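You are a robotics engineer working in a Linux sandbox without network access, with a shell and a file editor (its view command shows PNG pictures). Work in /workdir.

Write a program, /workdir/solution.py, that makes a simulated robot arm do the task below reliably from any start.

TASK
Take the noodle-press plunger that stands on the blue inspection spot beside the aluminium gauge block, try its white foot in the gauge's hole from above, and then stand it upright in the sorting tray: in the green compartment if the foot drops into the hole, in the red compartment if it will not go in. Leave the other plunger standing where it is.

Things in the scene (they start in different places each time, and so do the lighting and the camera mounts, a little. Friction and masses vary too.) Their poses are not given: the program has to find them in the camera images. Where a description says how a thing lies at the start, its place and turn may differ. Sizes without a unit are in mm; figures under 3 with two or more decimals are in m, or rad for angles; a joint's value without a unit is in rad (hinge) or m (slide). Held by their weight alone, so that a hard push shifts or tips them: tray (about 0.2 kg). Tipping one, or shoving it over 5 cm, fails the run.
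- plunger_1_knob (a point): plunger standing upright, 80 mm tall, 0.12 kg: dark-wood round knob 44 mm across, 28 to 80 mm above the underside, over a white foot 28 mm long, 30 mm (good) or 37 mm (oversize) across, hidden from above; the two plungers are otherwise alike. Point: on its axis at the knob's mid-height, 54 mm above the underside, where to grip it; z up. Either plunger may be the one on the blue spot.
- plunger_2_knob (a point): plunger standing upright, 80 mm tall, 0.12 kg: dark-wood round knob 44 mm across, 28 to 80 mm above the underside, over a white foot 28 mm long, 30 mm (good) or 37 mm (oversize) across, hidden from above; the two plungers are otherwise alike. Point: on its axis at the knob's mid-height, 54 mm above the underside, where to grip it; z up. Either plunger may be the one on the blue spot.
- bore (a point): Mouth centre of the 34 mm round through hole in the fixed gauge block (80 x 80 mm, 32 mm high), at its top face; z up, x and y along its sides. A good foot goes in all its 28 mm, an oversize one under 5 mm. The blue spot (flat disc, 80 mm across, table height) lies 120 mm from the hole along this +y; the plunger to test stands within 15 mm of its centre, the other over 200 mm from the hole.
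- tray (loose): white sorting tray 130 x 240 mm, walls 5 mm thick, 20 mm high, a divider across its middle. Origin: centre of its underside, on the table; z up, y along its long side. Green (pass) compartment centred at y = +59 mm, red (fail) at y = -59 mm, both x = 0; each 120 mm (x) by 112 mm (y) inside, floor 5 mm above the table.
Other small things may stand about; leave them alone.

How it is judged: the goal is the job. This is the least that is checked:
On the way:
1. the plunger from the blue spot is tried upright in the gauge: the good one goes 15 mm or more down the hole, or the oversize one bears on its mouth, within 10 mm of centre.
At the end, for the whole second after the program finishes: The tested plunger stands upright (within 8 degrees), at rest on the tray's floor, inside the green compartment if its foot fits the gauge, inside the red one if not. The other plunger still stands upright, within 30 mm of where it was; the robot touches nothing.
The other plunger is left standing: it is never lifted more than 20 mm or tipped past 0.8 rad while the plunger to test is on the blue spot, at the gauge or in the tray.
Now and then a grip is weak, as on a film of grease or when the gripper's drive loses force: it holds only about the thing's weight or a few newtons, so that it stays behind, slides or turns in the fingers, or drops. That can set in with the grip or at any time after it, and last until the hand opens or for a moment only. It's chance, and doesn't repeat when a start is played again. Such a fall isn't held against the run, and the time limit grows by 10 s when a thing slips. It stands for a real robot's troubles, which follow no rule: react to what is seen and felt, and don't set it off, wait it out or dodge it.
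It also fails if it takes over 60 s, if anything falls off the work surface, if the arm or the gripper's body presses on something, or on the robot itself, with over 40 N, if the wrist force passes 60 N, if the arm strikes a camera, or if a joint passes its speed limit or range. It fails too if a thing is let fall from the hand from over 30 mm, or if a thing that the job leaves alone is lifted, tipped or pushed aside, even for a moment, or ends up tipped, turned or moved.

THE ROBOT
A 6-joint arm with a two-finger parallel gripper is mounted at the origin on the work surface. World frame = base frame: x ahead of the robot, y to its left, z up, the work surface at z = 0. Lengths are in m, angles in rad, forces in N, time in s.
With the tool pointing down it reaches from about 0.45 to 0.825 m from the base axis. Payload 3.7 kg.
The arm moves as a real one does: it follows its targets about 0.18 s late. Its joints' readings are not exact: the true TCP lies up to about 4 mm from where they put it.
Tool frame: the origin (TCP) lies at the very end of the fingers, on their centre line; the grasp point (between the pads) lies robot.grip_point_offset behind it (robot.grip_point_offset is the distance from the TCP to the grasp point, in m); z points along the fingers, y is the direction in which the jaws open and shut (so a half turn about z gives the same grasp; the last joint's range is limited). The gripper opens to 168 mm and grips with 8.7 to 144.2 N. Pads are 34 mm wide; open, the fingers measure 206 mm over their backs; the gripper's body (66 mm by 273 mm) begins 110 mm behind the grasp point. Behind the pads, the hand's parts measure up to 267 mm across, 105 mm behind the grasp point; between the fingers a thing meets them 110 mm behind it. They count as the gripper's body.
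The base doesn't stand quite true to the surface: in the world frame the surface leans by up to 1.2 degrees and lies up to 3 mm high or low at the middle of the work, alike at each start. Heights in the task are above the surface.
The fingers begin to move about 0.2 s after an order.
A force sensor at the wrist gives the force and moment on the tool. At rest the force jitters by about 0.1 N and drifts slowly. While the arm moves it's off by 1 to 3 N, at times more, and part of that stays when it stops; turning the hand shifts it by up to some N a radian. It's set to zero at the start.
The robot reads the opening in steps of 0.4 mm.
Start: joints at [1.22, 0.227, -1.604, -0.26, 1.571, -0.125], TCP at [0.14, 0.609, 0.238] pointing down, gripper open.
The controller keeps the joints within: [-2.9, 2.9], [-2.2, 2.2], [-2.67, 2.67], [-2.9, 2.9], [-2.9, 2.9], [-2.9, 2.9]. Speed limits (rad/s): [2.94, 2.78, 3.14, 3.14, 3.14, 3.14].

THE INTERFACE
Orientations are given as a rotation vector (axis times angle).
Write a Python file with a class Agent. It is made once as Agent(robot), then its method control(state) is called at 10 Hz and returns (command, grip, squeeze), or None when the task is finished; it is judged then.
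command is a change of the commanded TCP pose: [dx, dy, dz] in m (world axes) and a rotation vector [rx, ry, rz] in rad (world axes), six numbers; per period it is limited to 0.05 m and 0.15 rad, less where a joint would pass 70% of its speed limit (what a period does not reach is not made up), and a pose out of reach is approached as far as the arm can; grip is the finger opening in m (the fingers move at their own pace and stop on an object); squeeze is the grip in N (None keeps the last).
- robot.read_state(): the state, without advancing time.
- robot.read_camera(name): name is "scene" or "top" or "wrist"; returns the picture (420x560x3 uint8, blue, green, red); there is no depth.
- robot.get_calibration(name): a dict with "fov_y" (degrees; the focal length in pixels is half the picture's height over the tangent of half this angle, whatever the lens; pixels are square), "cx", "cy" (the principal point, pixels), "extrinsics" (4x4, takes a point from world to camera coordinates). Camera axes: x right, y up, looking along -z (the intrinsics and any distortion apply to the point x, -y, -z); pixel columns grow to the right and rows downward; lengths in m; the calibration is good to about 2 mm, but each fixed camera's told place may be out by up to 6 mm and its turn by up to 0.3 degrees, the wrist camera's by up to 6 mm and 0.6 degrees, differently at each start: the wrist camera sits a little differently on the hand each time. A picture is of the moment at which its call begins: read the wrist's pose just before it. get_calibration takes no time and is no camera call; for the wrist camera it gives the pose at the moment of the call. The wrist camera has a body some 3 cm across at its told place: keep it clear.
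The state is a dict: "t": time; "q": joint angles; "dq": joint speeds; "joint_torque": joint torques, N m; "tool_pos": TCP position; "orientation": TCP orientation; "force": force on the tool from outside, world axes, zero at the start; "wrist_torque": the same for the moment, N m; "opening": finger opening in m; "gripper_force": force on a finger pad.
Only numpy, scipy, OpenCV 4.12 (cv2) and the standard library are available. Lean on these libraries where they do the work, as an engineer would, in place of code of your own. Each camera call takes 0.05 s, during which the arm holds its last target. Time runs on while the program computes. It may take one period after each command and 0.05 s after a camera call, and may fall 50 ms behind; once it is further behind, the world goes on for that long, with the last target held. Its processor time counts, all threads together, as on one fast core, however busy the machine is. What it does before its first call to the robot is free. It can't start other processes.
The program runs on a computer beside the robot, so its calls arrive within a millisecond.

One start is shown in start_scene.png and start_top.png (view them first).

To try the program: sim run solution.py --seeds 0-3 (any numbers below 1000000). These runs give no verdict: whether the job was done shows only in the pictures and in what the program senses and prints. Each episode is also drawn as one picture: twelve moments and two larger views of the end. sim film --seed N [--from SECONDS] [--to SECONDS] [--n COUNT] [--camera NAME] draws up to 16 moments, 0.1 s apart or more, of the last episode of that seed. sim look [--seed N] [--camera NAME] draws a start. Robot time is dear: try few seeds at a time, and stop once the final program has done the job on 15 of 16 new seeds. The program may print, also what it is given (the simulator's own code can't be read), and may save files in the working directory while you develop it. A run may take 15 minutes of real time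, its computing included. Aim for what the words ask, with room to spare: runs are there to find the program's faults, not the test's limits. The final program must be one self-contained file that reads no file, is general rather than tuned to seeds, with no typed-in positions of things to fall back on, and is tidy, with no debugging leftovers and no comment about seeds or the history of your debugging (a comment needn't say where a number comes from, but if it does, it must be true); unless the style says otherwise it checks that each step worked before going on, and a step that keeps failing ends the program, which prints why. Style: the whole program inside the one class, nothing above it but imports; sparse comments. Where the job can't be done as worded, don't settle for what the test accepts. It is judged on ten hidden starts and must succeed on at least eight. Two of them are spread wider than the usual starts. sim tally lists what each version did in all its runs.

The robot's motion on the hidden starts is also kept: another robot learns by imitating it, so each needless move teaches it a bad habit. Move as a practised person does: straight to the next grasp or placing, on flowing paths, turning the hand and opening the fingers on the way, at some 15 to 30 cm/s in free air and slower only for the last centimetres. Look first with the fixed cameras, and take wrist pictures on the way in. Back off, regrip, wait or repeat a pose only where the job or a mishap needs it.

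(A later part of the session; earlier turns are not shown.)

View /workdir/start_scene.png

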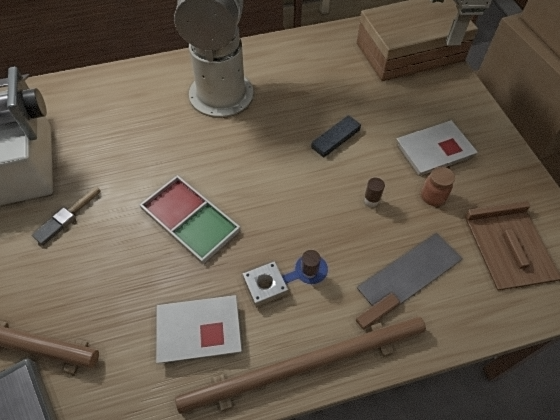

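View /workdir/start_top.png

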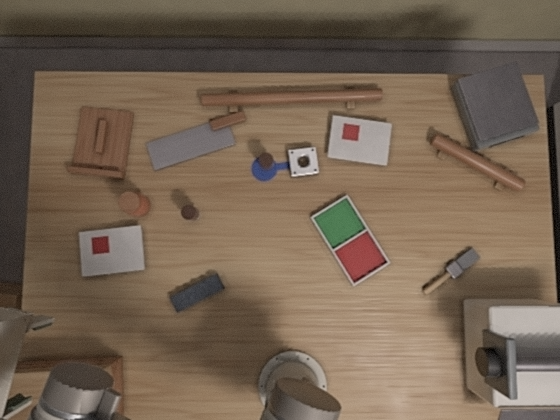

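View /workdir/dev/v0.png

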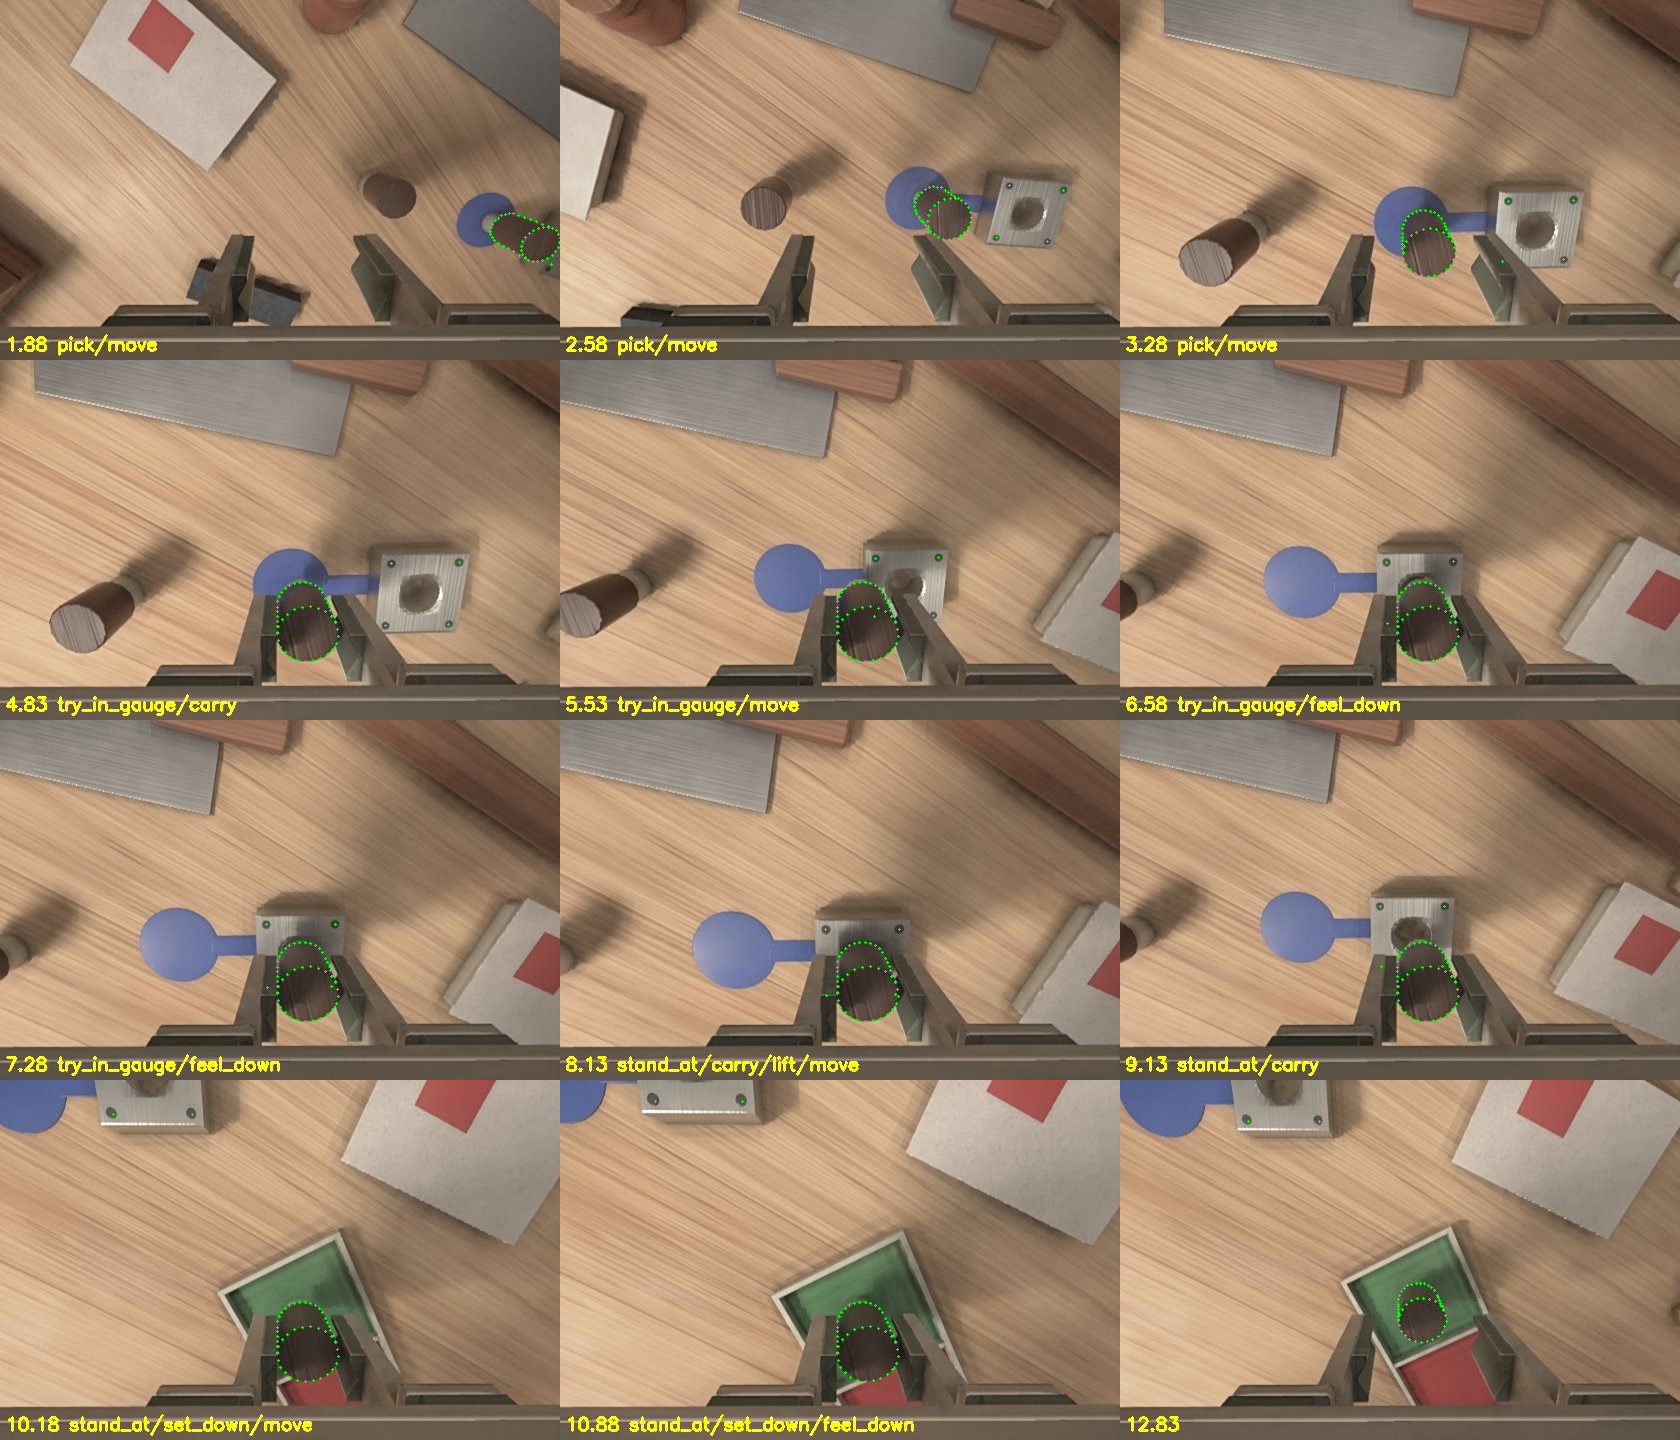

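```bash
cd /workdir; sim run dev/logged.py --seeds 4-9
```

```text
seed 4: ran (16.58 s, 0.08 s of it while the program computed)
  peaks (forces smoothed over 0.04 s; joint_speed as a share of its limit): {'wrist_N': 11.99, 'joint_speed': 0.28}
  printed:
    The foot fits: the plunger stands in the green compartment.
    216022_12710 depth 20.6 off [-0.1  0.5] Fmax [2.2 2.8 2.1] slope [-4.  2.] mount [-0.  1. -2.  4.  2.  2.]
    set down at -1.0 slid 0.0 cpu 0.04
seed 5: ran (1.5 s, 0.1 s of it while the program computed)
  peaks (forces smoothed over 0.04 s; joint_speed as a share of its limit): {'wrist_N': 0.04, 'joint_speed': 0.0}
  printed:
    Stopped: no plunger stands on the blue spot, and neither is plainly the one to test
    216022_12713
seed 6: ran (14.47 s, 0.07 s of it while the program computed)
  peaks (forces smoothed over 0.04 s; joint_speed as a share of its limit): {'wrist_N': 21.36, 'joint_speed': 0.23}
  printed:
    No plunger stands on the blue spot: taking the one nearest the gauge, 41 mm from the spot's centre.
    The foot is oversize: the plunger stands in the red compartment.
    216023_12714 depth 2.2 off [ 0.2 -0.5] Fmax [ 6.3  4.  21.8] slope [-4. 20.] mount [-2. -0.  0.  7.  4.  7.]
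    set down at 6.3 slid 0.0 cpu 0.06
seed 7: ran (14.07 s, 0.07 s of it while the program computed)
  peaks (forces smoothed over 0.04 s; joint_speed as a share of its limit): {'wrist_N': 31.8, 'joint_speed': 0.22}
  printed:
    The foot fits: the plunger stands in the green compartment.
    216022_12720 depth 20.0 off [0.1 0. ] Fmax [1.1 2.3 1.6] slope [-3. 18.] mount [ 4.  0. -0. 10. -3. 12.]
    set down at 3.3 slid 0.0 cpu 0.06
seed 8: ran (14.31 s, 0.06 s of it while the program computed)
  peaks (forces smoothed over 0.04 s; joint_speed as a share of its limit): {'wrist_N': 20.35, 'joint_speed': 0.27}
  printed:
    No plunger stands on the blue spot: taking the one nearest the gauge, 154 mm from the spot's centre.
    The foot is oversize: the plunger stands in the red compartment.
    216026_12921 depth 0.2 off [0.5 0.7] Fmax [ 5.5  2.4 20.8] slope [-1. 16.] mount [ 7. -7. -2.  1. -3. -0.]
    set down at 6.1 slid 0.0 cpu 0.07
seed 9: ran (14.27 s, 0.07 s of it while the program computed)
  peaks (forces smoothed over 0.04 s; joint_speed as a share of its limit): {'wrist_N': 29.66, 'joint_speed': 0.21}
  printed:
    No plunger stands on the blue spot: taking the one nearest the gauge, 105 mm from the spot's centre.
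    The foot is oversize: the plunger stands in the red compartment.
    216047_17589 depth 0.6 off [2.3 0.1] Fmax [ 3.5  2.1 14.6] slope [ 1. 22.] mount [ 1. -4. -2. -3. -4.  3.]
    set down at 7.8 slid 0.0 cpu 0.05
seed 4 drawn, picture: /workdir/pics/film_11_4.png
seed 6 drawn, picture: /workdir/pics/film_11_6.png
seed 7 drawn, picture: /workdir/pics/film_11_7.png
seed 8 drawn, picture: /workdir/pics/film_11_8.png
seed 9 drawn, picture: /workdir/pics/film_11_9.png
6 run
```

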